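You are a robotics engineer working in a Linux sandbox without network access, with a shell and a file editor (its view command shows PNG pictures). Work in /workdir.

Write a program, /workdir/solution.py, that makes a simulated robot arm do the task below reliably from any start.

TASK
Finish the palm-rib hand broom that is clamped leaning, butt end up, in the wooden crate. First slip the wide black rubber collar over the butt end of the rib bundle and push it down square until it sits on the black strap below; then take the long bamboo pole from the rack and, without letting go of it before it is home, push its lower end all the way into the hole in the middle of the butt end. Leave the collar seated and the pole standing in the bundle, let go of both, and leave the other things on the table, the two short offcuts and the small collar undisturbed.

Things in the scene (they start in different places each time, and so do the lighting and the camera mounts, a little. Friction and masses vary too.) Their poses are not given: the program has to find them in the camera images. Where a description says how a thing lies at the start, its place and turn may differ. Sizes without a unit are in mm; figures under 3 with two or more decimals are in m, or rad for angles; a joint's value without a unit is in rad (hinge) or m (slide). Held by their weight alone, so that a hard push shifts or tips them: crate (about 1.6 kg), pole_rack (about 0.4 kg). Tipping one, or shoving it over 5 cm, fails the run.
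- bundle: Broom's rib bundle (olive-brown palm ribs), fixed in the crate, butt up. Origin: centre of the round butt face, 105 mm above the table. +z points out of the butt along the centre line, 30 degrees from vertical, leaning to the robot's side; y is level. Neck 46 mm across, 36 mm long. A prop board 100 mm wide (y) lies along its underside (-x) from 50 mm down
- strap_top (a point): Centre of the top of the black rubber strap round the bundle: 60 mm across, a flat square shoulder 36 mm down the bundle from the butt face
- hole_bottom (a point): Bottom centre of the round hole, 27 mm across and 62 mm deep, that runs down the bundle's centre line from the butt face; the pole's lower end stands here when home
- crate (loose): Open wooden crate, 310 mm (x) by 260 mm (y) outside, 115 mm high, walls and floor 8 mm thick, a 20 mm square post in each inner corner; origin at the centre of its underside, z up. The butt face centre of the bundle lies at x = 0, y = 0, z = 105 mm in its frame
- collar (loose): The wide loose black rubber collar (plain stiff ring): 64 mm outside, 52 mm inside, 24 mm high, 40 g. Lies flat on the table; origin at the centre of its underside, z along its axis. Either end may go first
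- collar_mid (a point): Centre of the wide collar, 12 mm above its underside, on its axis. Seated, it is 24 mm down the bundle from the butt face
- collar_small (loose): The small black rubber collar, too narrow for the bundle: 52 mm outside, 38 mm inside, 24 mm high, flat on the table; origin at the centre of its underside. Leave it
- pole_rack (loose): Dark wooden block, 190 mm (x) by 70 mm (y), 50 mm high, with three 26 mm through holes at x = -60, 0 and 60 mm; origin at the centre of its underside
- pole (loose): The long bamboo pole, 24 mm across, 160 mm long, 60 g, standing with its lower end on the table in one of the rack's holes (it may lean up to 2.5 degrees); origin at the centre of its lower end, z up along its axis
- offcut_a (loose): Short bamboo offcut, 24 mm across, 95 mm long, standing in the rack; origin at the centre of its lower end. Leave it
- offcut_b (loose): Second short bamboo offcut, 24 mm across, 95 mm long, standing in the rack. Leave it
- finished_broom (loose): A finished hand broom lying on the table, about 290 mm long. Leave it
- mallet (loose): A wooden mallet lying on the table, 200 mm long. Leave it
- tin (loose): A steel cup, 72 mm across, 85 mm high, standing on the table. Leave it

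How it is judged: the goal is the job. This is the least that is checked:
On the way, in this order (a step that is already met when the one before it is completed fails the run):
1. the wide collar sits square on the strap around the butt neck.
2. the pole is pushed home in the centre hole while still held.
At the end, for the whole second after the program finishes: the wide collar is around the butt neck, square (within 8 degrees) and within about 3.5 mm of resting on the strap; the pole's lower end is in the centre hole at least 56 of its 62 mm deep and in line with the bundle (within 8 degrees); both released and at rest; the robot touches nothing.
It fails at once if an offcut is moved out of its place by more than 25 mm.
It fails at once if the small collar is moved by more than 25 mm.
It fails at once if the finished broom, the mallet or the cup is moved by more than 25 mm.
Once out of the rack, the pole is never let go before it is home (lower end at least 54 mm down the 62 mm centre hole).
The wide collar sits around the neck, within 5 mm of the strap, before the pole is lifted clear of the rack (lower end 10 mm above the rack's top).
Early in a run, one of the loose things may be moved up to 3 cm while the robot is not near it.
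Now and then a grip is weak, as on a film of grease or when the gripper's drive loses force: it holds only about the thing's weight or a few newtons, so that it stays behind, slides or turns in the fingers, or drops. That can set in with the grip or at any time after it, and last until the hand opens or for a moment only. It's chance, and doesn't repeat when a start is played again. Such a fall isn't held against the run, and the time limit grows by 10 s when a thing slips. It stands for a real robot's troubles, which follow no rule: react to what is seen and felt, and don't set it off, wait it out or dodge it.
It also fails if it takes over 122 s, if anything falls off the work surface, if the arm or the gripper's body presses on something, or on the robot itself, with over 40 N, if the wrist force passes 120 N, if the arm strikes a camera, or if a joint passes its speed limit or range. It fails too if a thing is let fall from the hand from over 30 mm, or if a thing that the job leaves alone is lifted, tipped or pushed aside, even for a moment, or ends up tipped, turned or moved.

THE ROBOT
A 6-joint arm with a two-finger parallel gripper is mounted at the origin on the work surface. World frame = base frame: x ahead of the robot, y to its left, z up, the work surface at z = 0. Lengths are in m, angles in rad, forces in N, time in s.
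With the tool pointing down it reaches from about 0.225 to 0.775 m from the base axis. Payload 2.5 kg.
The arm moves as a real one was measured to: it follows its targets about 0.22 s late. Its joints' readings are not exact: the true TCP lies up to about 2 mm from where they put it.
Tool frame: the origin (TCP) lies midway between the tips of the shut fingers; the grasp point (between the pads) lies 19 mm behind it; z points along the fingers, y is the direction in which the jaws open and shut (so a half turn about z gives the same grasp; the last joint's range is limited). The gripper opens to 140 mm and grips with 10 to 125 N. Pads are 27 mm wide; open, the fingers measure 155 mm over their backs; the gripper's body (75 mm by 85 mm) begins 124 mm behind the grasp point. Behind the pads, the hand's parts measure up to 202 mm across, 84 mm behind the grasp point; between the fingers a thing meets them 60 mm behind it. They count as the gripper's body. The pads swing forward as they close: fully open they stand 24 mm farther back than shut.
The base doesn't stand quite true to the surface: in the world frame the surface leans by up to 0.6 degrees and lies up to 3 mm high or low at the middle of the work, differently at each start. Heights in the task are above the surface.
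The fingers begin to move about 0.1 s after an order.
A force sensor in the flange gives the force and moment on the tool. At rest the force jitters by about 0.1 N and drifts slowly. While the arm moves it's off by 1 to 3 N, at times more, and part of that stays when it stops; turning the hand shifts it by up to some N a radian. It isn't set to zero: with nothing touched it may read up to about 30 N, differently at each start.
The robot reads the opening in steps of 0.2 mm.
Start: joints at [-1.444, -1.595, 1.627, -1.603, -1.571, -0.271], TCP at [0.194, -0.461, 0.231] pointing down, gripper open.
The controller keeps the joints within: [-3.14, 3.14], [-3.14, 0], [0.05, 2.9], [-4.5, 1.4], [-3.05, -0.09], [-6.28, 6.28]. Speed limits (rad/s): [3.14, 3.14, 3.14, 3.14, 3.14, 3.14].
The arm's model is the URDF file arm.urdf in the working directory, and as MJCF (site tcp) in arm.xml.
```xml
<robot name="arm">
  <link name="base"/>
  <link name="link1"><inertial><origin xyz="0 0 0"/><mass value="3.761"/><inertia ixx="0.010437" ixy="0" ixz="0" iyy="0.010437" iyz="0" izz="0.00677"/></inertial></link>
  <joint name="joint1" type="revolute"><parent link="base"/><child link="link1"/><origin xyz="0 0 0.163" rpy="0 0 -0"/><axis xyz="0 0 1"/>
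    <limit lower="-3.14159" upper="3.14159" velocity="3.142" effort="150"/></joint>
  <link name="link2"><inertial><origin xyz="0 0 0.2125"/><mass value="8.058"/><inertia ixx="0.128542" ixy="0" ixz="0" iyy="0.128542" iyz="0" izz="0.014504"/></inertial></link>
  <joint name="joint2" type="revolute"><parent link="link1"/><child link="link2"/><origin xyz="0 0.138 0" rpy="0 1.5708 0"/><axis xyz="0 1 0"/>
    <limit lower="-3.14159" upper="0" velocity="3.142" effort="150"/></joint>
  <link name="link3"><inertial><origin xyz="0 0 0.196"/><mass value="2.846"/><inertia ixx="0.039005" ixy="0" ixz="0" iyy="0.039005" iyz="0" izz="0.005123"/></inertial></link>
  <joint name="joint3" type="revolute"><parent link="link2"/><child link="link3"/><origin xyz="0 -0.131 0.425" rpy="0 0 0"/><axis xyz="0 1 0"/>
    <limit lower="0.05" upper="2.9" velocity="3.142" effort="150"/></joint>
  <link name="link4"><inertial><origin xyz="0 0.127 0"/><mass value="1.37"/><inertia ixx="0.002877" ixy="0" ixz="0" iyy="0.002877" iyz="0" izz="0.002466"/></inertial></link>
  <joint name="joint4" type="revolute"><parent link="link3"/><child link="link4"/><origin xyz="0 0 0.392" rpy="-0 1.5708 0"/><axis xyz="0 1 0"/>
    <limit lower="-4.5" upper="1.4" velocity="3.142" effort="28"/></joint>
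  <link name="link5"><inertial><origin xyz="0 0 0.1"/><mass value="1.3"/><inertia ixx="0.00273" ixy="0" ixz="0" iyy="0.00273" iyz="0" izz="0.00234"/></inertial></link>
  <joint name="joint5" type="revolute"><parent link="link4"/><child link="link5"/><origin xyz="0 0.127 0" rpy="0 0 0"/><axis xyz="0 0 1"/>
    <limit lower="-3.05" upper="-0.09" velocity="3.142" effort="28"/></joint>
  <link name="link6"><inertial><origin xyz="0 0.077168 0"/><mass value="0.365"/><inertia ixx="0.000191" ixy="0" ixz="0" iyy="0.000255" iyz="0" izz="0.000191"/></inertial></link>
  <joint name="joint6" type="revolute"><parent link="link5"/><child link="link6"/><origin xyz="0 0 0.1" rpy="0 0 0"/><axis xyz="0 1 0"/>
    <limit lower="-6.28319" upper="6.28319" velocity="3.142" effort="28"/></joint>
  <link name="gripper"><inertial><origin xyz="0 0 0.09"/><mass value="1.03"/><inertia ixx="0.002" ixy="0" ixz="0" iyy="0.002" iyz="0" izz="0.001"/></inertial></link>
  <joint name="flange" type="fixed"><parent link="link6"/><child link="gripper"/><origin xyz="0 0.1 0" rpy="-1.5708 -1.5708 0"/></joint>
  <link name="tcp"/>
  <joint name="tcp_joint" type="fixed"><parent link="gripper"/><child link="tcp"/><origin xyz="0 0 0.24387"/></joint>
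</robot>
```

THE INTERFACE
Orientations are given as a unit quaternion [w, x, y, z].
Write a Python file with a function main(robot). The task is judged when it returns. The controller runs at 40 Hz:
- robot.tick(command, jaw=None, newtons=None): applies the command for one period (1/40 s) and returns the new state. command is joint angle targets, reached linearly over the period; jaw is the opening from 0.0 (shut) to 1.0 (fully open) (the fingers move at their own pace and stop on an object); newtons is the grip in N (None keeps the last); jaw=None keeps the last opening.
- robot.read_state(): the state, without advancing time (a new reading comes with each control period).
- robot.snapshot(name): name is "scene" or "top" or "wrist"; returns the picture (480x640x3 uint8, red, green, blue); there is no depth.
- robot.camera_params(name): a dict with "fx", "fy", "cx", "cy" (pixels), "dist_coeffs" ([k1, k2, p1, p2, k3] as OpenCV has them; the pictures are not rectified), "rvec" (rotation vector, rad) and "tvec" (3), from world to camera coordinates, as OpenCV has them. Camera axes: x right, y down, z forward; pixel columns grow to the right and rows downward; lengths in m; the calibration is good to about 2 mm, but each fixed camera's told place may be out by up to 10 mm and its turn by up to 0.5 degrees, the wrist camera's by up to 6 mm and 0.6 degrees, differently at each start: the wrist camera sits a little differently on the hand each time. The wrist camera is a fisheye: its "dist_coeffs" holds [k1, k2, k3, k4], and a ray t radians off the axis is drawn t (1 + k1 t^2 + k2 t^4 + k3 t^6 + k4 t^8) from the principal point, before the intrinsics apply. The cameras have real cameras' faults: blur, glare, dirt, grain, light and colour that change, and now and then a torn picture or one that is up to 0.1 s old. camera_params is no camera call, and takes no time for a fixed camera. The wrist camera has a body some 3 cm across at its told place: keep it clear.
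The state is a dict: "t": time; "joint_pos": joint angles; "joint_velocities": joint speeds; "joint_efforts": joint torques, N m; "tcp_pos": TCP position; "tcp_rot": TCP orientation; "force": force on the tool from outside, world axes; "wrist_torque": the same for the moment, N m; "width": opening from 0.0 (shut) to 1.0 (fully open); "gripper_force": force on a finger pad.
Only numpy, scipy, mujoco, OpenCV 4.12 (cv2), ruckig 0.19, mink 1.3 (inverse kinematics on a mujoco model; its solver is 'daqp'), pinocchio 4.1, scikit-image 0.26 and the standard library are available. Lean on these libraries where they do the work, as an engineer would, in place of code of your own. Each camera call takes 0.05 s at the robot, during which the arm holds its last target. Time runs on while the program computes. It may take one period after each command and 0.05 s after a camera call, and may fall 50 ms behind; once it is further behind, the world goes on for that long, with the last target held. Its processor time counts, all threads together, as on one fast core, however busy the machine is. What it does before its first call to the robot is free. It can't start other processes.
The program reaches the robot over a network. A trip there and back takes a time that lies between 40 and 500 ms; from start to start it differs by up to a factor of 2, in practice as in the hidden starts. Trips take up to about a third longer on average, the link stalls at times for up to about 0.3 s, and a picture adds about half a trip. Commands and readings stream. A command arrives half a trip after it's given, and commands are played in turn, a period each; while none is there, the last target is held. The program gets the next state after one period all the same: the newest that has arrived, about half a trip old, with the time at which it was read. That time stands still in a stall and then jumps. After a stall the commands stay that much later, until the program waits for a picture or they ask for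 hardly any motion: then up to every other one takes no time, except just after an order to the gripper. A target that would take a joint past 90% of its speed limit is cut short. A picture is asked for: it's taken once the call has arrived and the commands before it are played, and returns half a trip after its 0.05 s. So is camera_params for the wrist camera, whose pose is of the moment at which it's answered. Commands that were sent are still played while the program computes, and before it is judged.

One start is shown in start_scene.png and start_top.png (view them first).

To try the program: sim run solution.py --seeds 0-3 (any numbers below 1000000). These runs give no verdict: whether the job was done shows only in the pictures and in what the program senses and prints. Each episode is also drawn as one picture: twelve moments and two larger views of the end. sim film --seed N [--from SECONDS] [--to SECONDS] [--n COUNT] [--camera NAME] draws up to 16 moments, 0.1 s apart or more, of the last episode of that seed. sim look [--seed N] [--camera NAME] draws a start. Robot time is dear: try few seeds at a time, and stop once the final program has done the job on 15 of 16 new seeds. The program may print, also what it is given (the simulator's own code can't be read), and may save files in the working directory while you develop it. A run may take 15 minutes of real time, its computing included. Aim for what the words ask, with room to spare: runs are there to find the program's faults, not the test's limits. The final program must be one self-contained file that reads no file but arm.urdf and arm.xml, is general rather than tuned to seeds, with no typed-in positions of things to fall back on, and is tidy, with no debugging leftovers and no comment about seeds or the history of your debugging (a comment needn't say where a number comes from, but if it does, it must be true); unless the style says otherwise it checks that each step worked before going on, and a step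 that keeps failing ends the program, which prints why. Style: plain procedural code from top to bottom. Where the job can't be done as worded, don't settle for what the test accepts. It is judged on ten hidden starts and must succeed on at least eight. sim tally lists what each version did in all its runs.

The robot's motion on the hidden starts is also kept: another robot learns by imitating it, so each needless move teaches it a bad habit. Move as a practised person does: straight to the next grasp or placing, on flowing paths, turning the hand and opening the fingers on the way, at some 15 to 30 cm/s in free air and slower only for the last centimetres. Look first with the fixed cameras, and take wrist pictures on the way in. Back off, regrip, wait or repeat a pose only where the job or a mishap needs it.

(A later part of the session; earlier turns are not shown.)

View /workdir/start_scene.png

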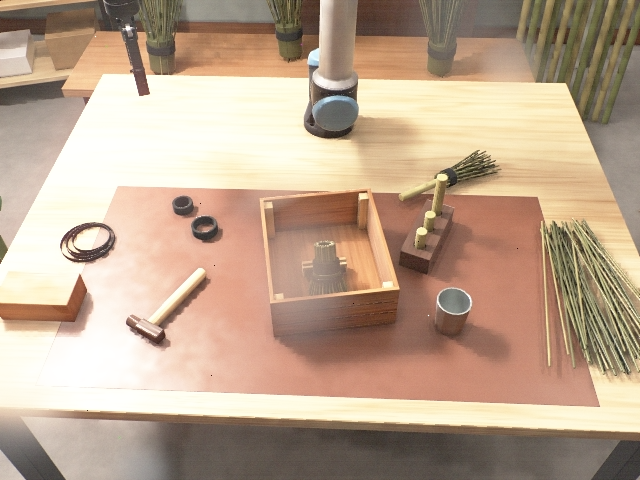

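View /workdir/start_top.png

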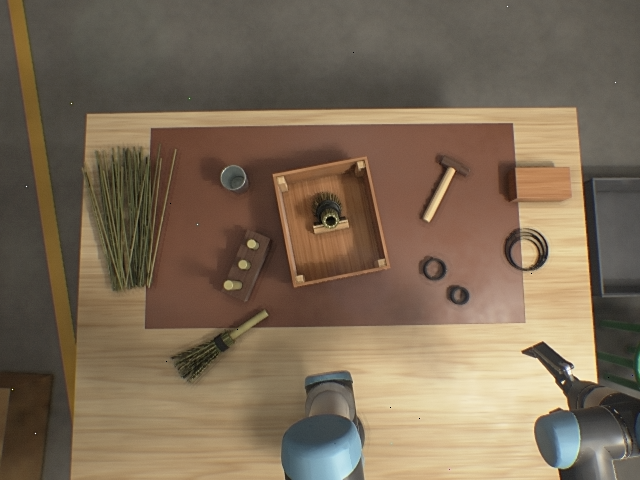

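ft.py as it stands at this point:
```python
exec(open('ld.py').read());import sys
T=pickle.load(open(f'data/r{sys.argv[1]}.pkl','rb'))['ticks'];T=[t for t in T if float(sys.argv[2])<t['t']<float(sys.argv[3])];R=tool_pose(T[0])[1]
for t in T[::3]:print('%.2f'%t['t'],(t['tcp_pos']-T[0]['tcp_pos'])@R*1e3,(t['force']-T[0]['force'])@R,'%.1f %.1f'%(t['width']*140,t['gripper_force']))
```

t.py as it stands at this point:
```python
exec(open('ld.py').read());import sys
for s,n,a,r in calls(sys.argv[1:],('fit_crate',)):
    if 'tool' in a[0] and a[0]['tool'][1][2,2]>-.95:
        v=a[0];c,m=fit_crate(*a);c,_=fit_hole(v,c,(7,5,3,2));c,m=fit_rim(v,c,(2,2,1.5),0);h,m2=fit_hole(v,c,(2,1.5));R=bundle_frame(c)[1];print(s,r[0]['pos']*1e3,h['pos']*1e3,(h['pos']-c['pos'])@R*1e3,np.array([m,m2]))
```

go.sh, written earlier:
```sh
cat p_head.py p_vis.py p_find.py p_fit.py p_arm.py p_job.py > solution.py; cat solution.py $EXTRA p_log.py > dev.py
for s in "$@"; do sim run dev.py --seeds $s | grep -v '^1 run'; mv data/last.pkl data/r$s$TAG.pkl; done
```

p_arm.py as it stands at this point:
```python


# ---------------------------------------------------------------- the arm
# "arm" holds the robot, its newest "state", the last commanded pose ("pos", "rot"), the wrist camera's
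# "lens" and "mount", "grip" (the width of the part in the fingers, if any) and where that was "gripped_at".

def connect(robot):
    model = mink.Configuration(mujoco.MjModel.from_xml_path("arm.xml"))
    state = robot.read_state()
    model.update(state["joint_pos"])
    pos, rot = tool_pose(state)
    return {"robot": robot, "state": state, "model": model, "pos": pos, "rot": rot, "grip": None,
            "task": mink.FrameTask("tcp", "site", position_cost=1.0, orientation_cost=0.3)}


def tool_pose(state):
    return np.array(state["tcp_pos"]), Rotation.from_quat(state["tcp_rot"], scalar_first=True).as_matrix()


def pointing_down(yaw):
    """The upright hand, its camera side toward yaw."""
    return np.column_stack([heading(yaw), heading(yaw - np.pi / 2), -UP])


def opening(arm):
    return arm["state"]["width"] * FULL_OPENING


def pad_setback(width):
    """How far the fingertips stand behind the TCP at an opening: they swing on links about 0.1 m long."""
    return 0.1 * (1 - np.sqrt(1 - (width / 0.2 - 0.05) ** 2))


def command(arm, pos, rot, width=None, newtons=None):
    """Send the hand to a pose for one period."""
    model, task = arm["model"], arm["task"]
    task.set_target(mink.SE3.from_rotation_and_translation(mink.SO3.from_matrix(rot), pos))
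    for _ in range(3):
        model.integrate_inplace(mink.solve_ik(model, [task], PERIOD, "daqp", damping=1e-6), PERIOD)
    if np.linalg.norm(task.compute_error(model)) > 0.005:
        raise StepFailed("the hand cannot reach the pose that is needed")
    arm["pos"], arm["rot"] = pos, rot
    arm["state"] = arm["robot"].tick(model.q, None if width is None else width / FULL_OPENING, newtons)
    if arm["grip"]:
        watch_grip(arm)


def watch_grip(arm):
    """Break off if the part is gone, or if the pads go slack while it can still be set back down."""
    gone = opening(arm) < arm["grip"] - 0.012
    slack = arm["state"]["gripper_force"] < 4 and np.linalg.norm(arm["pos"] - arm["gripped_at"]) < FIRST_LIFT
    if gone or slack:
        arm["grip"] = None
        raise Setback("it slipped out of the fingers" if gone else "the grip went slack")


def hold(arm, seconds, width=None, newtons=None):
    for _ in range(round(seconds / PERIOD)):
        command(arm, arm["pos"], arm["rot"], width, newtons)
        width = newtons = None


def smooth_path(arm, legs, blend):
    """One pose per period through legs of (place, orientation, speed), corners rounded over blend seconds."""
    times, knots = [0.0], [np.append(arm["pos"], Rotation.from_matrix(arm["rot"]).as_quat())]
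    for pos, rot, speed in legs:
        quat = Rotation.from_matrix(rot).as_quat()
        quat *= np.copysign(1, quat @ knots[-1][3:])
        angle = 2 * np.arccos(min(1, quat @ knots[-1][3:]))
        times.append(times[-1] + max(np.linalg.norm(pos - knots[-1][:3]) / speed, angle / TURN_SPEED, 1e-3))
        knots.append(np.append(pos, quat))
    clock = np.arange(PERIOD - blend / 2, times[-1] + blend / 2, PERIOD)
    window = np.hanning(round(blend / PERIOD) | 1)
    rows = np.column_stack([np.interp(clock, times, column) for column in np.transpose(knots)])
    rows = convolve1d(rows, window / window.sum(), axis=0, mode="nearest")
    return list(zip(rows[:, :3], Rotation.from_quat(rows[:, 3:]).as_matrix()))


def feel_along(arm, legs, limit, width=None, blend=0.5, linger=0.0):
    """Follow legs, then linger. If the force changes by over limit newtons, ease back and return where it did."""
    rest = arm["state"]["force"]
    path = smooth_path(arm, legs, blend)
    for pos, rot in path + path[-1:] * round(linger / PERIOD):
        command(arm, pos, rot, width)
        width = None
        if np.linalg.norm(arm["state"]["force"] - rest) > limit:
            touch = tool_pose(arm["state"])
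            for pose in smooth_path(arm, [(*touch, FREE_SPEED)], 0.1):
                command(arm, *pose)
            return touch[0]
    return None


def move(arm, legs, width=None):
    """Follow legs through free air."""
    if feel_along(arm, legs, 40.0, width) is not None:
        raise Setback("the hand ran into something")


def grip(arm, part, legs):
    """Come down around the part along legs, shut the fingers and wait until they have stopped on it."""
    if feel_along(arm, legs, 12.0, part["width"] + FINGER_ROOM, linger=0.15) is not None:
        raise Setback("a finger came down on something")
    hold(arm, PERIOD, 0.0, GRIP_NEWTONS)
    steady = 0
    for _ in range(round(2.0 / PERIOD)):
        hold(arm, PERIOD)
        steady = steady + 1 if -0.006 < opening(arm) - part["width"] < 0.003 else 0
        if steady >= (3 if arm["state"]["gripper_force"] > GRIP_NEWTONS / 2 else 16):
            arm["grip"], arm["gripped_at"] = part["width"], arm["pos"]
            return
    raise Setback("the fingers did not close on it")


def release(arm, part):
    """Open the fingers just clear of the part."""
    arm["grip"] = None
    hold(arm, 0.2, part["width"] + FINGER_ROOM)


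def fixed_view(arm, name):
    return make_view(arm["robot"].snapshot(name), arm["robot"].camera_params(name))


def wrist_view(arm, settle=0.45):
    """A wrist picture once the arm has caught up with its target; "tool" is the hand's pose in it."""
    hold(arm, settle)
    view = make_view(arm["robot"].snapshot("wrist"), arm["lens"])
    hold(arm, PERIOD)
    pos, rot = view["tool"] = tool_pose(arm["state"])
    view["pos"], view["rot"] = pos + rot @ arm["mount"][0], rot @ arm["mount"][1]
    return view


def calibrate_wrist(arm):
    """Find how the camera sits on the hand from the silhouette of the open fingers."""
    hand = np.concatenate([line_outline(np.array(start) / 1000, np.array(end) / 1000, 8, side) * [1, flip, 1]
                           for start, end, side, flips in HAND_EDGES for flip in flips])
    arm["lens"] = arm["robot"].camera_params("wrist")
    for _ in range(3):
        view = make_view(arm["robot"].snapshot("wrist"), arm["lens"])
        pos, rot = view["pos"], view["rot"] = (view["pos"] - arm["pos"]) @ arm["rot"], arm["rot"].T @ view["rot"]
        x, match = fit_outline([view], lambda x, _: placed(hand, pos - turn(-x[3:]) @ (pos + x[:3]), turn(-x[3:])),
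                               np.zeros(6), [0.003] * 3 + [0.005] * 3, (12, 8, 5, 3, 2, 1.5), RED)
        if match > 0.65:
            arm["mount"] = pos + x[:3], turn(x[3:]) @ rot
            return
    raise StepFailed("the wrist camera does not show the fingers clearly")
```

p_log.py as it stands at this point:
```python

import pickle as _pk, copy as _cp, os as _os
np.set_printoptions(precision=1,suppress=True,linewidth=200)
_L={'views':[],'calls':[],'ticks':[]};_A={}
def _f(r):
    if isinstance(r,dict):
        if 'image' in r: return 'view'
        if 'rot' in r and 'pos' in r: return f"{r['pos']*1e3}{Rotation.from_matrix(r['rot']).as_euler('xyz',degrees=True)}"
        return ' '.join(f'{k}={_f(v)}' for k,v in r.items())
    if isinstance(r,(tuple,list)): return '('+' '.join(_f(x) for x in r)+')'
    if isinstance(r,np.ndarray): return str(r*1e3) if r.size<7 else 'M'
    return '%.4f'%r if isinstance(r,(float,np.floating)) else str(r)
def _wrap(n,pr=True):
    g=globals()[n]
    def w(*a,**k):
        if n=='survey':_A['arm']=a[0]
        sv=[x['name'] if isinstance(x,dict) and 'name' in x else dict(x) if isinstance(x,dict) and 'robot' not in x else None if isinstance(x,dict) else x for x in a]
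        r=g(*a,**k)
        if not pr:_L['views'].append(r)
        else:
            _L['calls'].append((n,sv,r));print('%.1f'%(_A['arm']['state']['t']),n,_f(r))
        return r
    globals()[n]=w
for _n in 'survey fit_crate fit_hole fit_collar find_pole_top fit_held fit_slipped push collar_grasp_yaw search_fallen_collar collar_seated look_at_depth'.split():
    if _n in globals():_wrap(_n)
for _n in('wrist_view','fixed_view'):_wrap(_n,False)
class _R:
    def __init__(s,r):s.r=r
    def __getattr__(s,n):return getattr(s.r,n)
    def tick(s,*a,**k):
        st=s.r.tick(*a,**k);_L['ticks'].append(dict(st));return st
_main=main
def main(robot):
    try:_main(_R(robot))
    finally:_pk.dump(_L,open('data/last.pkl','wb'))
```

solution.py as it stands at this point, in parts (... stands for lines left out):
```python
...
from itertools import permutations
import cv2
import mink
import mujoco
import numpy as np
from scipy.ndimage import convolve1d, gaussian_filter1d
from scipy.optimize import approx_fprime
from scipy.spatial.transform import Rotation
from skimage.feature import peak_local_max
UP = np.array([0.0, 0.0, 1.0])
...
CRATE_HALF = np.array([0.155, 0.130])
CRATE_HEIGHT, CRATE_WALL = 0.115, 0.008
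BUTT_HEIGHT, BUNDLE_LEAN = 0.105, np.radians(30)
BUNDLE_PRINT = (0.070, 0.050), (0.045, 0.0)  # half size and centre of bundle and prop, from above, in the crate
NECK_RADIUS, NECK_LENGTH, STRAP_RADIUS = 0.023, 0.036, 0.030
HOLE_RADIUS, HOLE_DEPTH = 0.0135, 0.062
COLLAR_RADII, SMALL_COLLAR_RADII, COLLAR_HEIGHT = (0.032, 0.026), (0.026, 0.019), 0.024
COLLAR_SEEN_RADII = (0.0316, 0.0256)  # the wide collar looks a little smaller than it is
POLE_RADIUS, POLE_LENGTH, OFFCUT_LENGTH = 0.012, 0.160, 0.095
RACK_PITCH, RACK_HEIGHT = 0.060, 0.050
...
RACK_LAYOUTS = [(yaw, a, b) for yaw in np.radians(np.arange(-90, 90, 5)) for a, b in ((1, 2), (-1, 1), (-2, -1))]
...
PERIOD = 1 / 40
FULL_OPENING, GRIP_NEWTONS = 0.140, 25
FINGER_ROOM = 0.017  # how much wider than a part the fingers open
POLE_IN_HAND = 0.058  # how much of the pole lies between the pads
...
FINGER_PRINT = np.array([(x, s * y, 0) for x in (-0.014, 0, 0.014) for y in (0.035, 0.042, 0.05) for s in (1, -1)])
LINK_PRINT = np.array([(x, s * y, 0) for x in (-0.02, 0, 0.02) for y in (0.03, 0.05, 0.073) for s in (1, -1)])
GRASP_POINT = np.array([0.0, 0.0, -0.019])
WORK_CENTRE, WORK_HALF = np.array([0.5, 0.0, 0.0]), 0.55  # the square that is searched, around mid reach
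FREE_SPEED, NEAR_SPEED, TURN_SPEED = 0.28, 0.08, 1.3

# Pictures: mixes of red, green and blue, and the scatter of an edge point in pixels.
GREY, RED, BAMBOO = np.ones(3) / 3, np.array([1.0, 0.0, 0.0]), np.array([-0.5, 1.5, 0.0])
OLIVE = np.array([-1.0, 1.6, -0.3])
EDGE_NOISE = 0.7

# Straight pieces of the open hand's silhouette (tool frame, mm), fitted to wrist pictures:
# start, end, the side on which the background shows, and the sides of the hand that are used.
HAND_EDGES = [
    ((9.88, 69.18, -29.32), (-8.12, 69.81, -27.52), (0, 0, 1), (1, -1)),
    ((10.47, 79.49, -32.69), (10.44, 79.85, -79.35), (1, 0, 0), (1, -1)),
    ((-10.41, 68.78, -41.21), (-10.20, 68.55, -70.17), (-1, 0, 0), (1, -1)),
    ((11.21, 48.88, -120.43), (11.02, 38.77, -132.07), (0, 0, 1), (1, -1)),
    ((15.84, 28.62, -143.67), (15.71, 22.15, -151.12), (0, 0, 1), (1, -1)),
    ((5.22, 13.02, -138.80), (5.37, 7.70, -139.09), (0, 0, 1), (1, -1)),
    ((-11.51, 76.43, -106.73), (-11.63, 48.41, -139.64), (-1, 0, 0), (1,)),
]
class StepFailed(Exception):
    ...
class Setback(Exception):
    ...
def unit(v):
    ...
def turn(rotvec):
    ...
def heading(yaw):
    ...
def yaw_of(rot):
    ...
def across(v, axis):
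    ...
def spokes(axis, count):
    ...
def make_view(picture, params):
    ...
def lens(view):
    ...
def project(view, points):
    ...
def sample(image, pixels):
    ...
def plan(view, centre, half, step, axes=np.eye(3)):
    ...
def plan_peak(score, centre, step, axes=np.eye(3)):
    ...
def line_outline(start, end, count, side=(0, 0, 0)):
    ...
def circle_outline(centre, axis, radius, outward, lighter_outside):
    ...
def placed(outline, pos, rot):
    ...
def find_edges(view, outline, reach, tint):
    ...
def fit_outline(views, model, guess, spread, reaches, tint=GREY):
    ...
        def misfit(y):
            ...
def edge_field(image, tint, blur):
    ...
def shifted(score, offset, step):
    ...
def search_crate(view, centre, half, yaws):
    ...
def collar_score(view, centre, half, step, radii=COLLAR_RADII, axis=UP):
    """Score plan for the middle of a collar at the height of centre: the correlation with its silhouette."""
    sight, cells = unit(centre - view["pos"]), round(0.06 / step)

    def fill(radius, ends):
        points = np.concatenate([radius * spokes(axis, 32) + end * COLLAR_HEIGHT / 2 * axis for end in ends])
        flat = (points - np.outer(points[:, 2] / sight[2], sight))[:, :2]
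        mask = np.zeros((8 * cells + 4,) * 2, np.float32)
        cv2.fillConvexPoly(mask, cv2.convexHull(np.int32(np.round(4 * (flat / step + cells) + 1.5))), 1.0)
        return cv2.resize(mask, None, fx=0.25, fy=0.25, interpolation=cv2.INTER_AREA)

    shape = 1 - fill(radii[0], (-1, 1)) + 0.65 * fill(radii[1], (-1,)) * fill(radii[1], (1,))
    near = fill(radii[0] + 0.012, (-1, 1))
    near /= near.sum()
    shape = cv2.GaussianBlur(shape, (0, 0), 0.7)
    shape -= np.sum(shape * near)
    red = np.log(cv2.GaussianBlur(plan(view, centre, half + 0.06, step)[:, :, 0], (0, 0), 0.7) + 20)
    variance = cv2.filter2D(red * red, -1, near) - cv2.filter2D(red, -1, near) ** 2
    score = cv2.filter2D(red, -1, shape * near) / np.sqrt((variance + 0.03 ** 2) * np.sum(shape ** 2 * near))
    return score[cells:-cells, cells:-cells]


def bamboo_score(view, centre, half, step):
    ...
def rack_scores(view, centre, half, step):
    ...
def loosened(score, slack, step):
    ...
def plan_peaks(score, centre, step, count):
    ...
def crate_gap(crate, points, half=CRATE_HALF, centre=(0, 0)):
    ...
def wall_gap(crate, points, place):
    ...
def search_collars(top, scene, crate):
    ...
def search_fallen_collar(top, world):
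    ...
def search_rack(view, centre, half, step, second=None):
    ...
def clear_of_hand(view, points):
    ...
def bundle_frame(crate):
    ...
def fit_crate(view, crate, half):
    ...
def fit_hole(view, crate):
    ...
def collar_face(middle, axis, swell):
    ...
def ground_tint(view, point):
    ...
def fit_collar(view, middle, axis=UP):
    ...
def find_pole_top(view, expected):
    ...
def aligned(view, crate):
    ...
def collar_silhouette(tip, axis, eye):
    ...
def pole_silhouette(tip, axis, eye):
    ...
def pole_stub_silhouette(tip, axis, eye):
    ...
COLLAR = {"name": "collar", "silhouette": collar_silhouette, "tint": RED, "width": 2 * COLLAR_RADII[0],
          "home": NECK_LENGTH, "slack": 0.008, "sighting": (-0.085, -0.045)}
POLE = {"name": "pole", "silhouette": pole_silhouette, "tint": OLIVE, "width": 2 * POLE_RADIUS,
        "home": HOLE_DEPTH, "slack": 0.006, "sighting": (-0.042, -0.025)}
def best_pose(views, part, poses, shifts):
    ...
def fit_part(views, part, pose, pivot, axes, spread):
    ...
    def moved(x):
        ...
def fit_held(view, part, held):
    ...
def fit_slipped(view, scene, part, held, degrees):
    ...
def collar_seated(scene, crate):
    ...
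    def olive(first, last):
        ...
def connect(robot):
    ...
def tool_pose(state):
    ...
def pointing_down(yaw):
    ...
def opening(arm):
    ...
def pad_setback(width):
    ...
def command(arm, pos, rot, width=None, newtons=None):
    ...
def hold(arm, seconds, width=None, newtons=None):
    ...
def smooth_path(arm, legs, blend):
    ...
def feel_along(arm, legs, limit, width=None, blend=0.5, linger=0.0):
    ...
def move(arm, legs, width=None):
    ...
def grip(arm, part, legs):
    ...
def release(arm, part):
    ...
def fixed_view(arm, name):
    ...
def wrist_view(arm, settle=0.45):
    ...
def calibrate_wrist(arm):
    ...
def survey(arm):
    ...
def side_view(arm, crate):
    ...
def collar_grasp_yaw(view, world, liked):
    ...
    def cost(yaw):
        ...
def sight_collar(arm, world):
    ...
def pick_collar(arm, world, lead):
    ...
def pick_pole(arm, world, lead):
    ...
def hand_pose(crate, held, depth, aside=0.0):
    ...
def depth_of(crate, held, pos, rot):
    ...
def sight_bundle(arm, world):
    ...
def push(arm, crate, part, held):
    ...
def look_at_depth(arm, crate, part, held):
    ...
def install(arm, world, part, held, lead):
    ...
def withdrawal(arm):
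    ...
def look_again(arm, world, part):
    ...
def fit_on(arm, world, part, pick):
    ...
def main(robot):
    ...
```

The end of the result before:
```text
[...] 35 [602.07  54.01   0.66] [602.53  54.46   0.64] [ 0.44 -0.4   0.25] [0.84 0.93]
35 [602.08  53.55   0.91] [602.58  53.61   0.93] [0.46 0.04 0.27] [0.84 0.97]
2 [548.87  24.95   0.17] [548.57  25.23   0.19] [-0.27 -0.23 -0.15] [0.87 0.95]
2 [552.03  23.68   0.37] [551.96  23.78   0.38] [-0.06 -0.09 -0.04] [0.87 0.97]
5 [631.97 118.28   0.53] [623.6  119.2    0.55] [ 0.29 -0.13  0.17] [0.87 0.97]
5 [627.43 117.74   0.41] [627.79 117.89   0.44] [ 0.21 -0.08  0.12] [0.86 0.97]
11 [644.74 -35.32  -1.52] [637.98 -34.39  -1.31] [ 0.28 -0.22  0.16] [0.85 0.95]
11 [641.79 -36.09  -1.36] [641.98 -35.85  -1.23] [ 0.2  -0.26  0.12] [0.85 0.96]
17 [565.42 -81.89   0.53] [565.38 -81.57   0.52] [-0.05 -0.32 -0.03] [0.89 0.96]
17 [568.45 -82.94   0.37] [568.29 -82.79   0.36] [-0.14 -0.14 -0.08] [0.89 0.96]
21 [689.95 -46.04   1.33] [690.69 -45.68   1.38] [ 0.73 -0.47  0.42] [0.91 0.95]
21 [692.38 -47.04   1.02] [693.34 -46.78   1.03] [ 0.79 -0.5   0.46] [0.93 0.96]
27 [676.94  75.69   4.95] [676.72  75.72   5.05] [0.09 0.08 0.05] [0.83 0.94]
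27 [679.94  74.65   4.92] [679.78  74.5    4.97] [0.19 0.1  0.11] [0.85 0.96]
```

```bash
cd /workdir; sed -i 's/fit_crate fit_hole/fit_crate sight_bundle/' p_log.py; sed -i "s/n,_f(r))/n,_f(a[1]['crate'] if n=='sight_bundle' else r))/" p_log.py
cat > x_f.py <<'E'
_c=command;_g=grip;_p=push;_S={}
def command(arm,pos,rot,width=None,newtons=None):
    if DROP and arm['grip'] and abs(arm['grip']-DROP[0])<.005 and 'd' not in _S and np.linalg.norm((pos-arm['gripped_at'])[:2])>DROP[1]:_S['d']=0
    if 'd' in _S and _S['d']<20:
        _S['d']+=1
        if _S['d']==1:width=DROP[0]+.004
        if _S['d']==10:width=0
    _c(arm,pos,rot,width,newtons)
def grip(arm,part,legs):
    if part is POLE and legs:
        legs=[(p+SLIDE*UP+r@GRASP_POINT-r@turn([0,TILT,0])@GRASP_POINT,r@turn([0,TILT,0]),s) for p,r,s in legs]
        _g(arm,part,legs)
        if TILT: move(arm,[(arm['pos']+.07*UP,arm['rot'],.15)])
        return
    _g(arm,part,legs)
_pp=pick_pole
def pick_pole(*a):
    h,l=_pp(*a);return h,l[1:] if TILT else l
def push(arm,crate,part,held):
    if BLOCK and part['name'] not in _S:
        _S[part['name']]=1;crate=dict(crate,pos=crate['pos']+[0,.006 if part is COLLAR else .003,0])
    return _p(arm,crate,part,held)
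E
f(){ echo "DROP,SLIDE,TILT,BLOCK=$2" > x_c.py; TAG=f EXTRA="x_c.py x_f.py" bash go.sh $1 | grep -v 'fit_crate\|survey'; }
f 8 "(.064,.05),.025,0,0"; f 9 "(.064,.24),0,.25,0"; f 10 "0,0,0,1"
```

```text
seed 8: stopped at 47.03 s: the program stopped with an error, or used up its computing time (47.03 s, 0.84 s of it while the program computed)
  peaks (forces smoothed over 0.04 s; joint_speed as a share of its limit): {'wrist_N': 10.18, 'joint_speed': 0.77}
  printed:
    Traceback (most recent call last):
      File "/workdir/dev.py", line 964, in main
        finally:_pk.dump(_L,open('data/last.pkl','wb'))
                ~~~~~~~~^^^^^^^^^^^^^^^^^^^^^^^^^^^^^^^
    OSError: [Errno 27] File too large
    0.0 collar_grasp_yaw -0.5505
    4.4 fit_collar ([ 429.9 -396.4   10.6] 0.7483)
    4.4 collar_grasp_yaw -0.5703
    Setback with the collar: it slipped out of the fingers.
    8.7 collar_seated False
    11.4 search_fallen_collar ([ 702.5 -504.    12. ] 0.4960)
    11.4 collar_grasp_yaw -0.5002
    15.9 fit_collar ([ 682.6 -486.8   12. ] 0.1191)
    16.9 fit_collar ([ 682.  -487.1   12.2] 0.1248)
    17.9 fit_collar ([ 680.3 -488.3   11.8] 0.1187)
    Setback with the collar: the wrist camera does not find it.
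    18.1 collar_seated False
    21.0 search_fallen_collar ([ 702.5 -504.    12. ] 0.4929)
    21.0 collar_grasp_yaw -0.5002
    25.4 fit_collar ([ 681.5 -487.2   12.1] 0.1170)
    26.4 fit_collar ([ 681.7 -487.    12.2] 0.1167)
    27.4 fit_collar ([ 680.1 -487.6   11.8] 0.1215)
    Setback with the collar: the wrist camera does not find it.
    27.6 collar_seated False
    30.6 search_fallen_collar ([772.  341.5  12. ] 0.4823)
    30.6 collar_grasp_yaw -0.6656
    36.8 fit_collar ([772.9 320.5  11.9] 0.1175)
    37.8 fit_collar ([770.3 320.5  12.1] 0.1123)
    38.8 fit_collar ([771.6 320.4  12.1] 0.1124)
    Setback with the collar: the wrist camera does not find it.
    39.0 collar_seated False
    43.8 search_fallen_collar ([-8. 12. 12.] 0.4868)
    43.8 collar_grasp_yaw 1.5479
    Stopped: the hand cannot reach the pose that is needed.
seed 8 drawn, picture: /workdir/pics/film_56_8.png
seed 9: ran (17.48 s, 0.58 s of it while the program computed)
  peaks (forces smoothed over 0.04 s; joint_speed as a share of its limit): {'wrist_N': 47.76, 'joint_speed': 0.57}
  printed:
    0.0 collar_grasp_yaw -0.5349
    5.6 fit_collar ([ 485.  -267.5   10.7] 0.6811)
    5.6 collar_grasp_yaw -0.5389
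    Setback with the collar: it slipped out of the fingers.
    10.7 collar_seated False
    14.0 search_fallen_collar ([24.  22.5 12. ] 0.4731)
    14.0 collar_grasp_yaw -1.1144
    Stopped: the hand cannot reach the pose that is needed.
seed 9 drawn, picture: /workdir/pics/film_57_9.png
seed 10: ran (36.74 s, 0.56 s of it while the program computed)
  peaks (forces smoothed over 0.04 s; joint_speed as a share of its limit): {'wrist_N': 47.26, 'joint_speed': 0.33}
  printed:
    0.0 collar_grasp_yaw -0.6432
    5.3 fit_collar ([ 645.4 -235.8    9.4] 0.7457)
    5.3 collar_grasp_yaw -0.6469
    10.9 sight_bundle [589.1  64.4   2.1][-0.1  0.2 -7.5]
    10.9 fit_held ([-1.2 -0.   3.9] [-15.3  -0.  999.9])
    12.8 push 0.0015
    12.8 collar_seated False
    12.8 look_at_depth (([-1.2 -0.   3.9] [-15.3  -0.  999.9]) 0.0000)
    15.7 sight_bundle [597.8  62.9   2.2][-0.1  0.2 -7. ]
    15.7 fit_held ([-1.8  0.1  3.8] [-24.4   0.7 999.7])
    19.2 push 0.0374
    22.5 find_pole_top [540.9 362.5 162.2]
    28.2 sight_bundle [599.3  62.4   1.8][-0.1  0.1 -7.1]
    28.2 fit_held ([ -1.2   0.  102.2] [  -5.9   -0.9 1000. ])
    29.9 push 0.0022
    30.8 fit_slipped ([ -1.3   0.2 135.7] [109.5   1.5 994. ])
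    30.8 look_at_depth (([ -1.3   0.2 135.7] [109.5   1.5 994. ]) 0.0356)
    34.3 push 0.0670
    The collar is seated and the pole is home.
seed 10 drawn, picture: /workdir/pics/film_58_10.png
```

```bash
cd /workdir; sim film --seed 8 --from 7.8 --to 11.5 --n 12 --camera scene; sim film --seed 9 --from 9.6 --to 13 --n 12 --camera top;  sim film --seed 10 --from 28.5 --to 36.5 --n 12 --camera wrist; python ft.py 9 9.8 12;python ft.py 10 29.3 35 | awk 'NR%2'; cat > t.py <<'E'
exec(open('ld.py').read())
for s,n,a,r in calls(('10f',),('fit_slipped',)):
    a[2]={**POLE,'silhouette':pole_stub_silhouette};globals()[n](*a)
show(2)
E
python t.py
```

View /workdir/pics/film_56_8.png

View /workdir/pics/film_57_9.png

View /workdir/looks/z.png

```text
picture: /workdir/pics/part_0_8.png
picture: /workdir/pics/part_1_9.png
picture: /workdir/pics/part_2_10.png
Traceback (most recent call last):
  File "/workdir/ft.py", line 2, in <module>
    T=pickle.load(open(f'data/r{sys.argv[1]}.pkl','rb'))['ticks'];T=[t for t in T if float(sys.argv[2])<t['t']<float(sys.argv[3])];R=tool_pose(T[0])[1]
                  ~~~~^^^^^^^^^^^^^^^^^^^^^^^^^^^^^^^^^
FileNotFoundError: [Errno 2] No such file or directory: 'data/r9.pkl'
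Traceback (most recent call last):
  File "/workdir/ft.py", line 2, in <module>
    T=pickle.load(open(f'data/r{sys.argv[1]}.pkl','rb'))['ticks'];T=[t for t in T if float(sys.argv[2])<t['t']<float(sys.argv[3])];R=tool_pose(T[0])[1]
                  ~~~~^^^^^^^^^^^^^^^^^^^^^^^^^^^^^^^^^
FileNotFoundError: [Errno 2] No such file or directory: 'data/r10.pkl'
```

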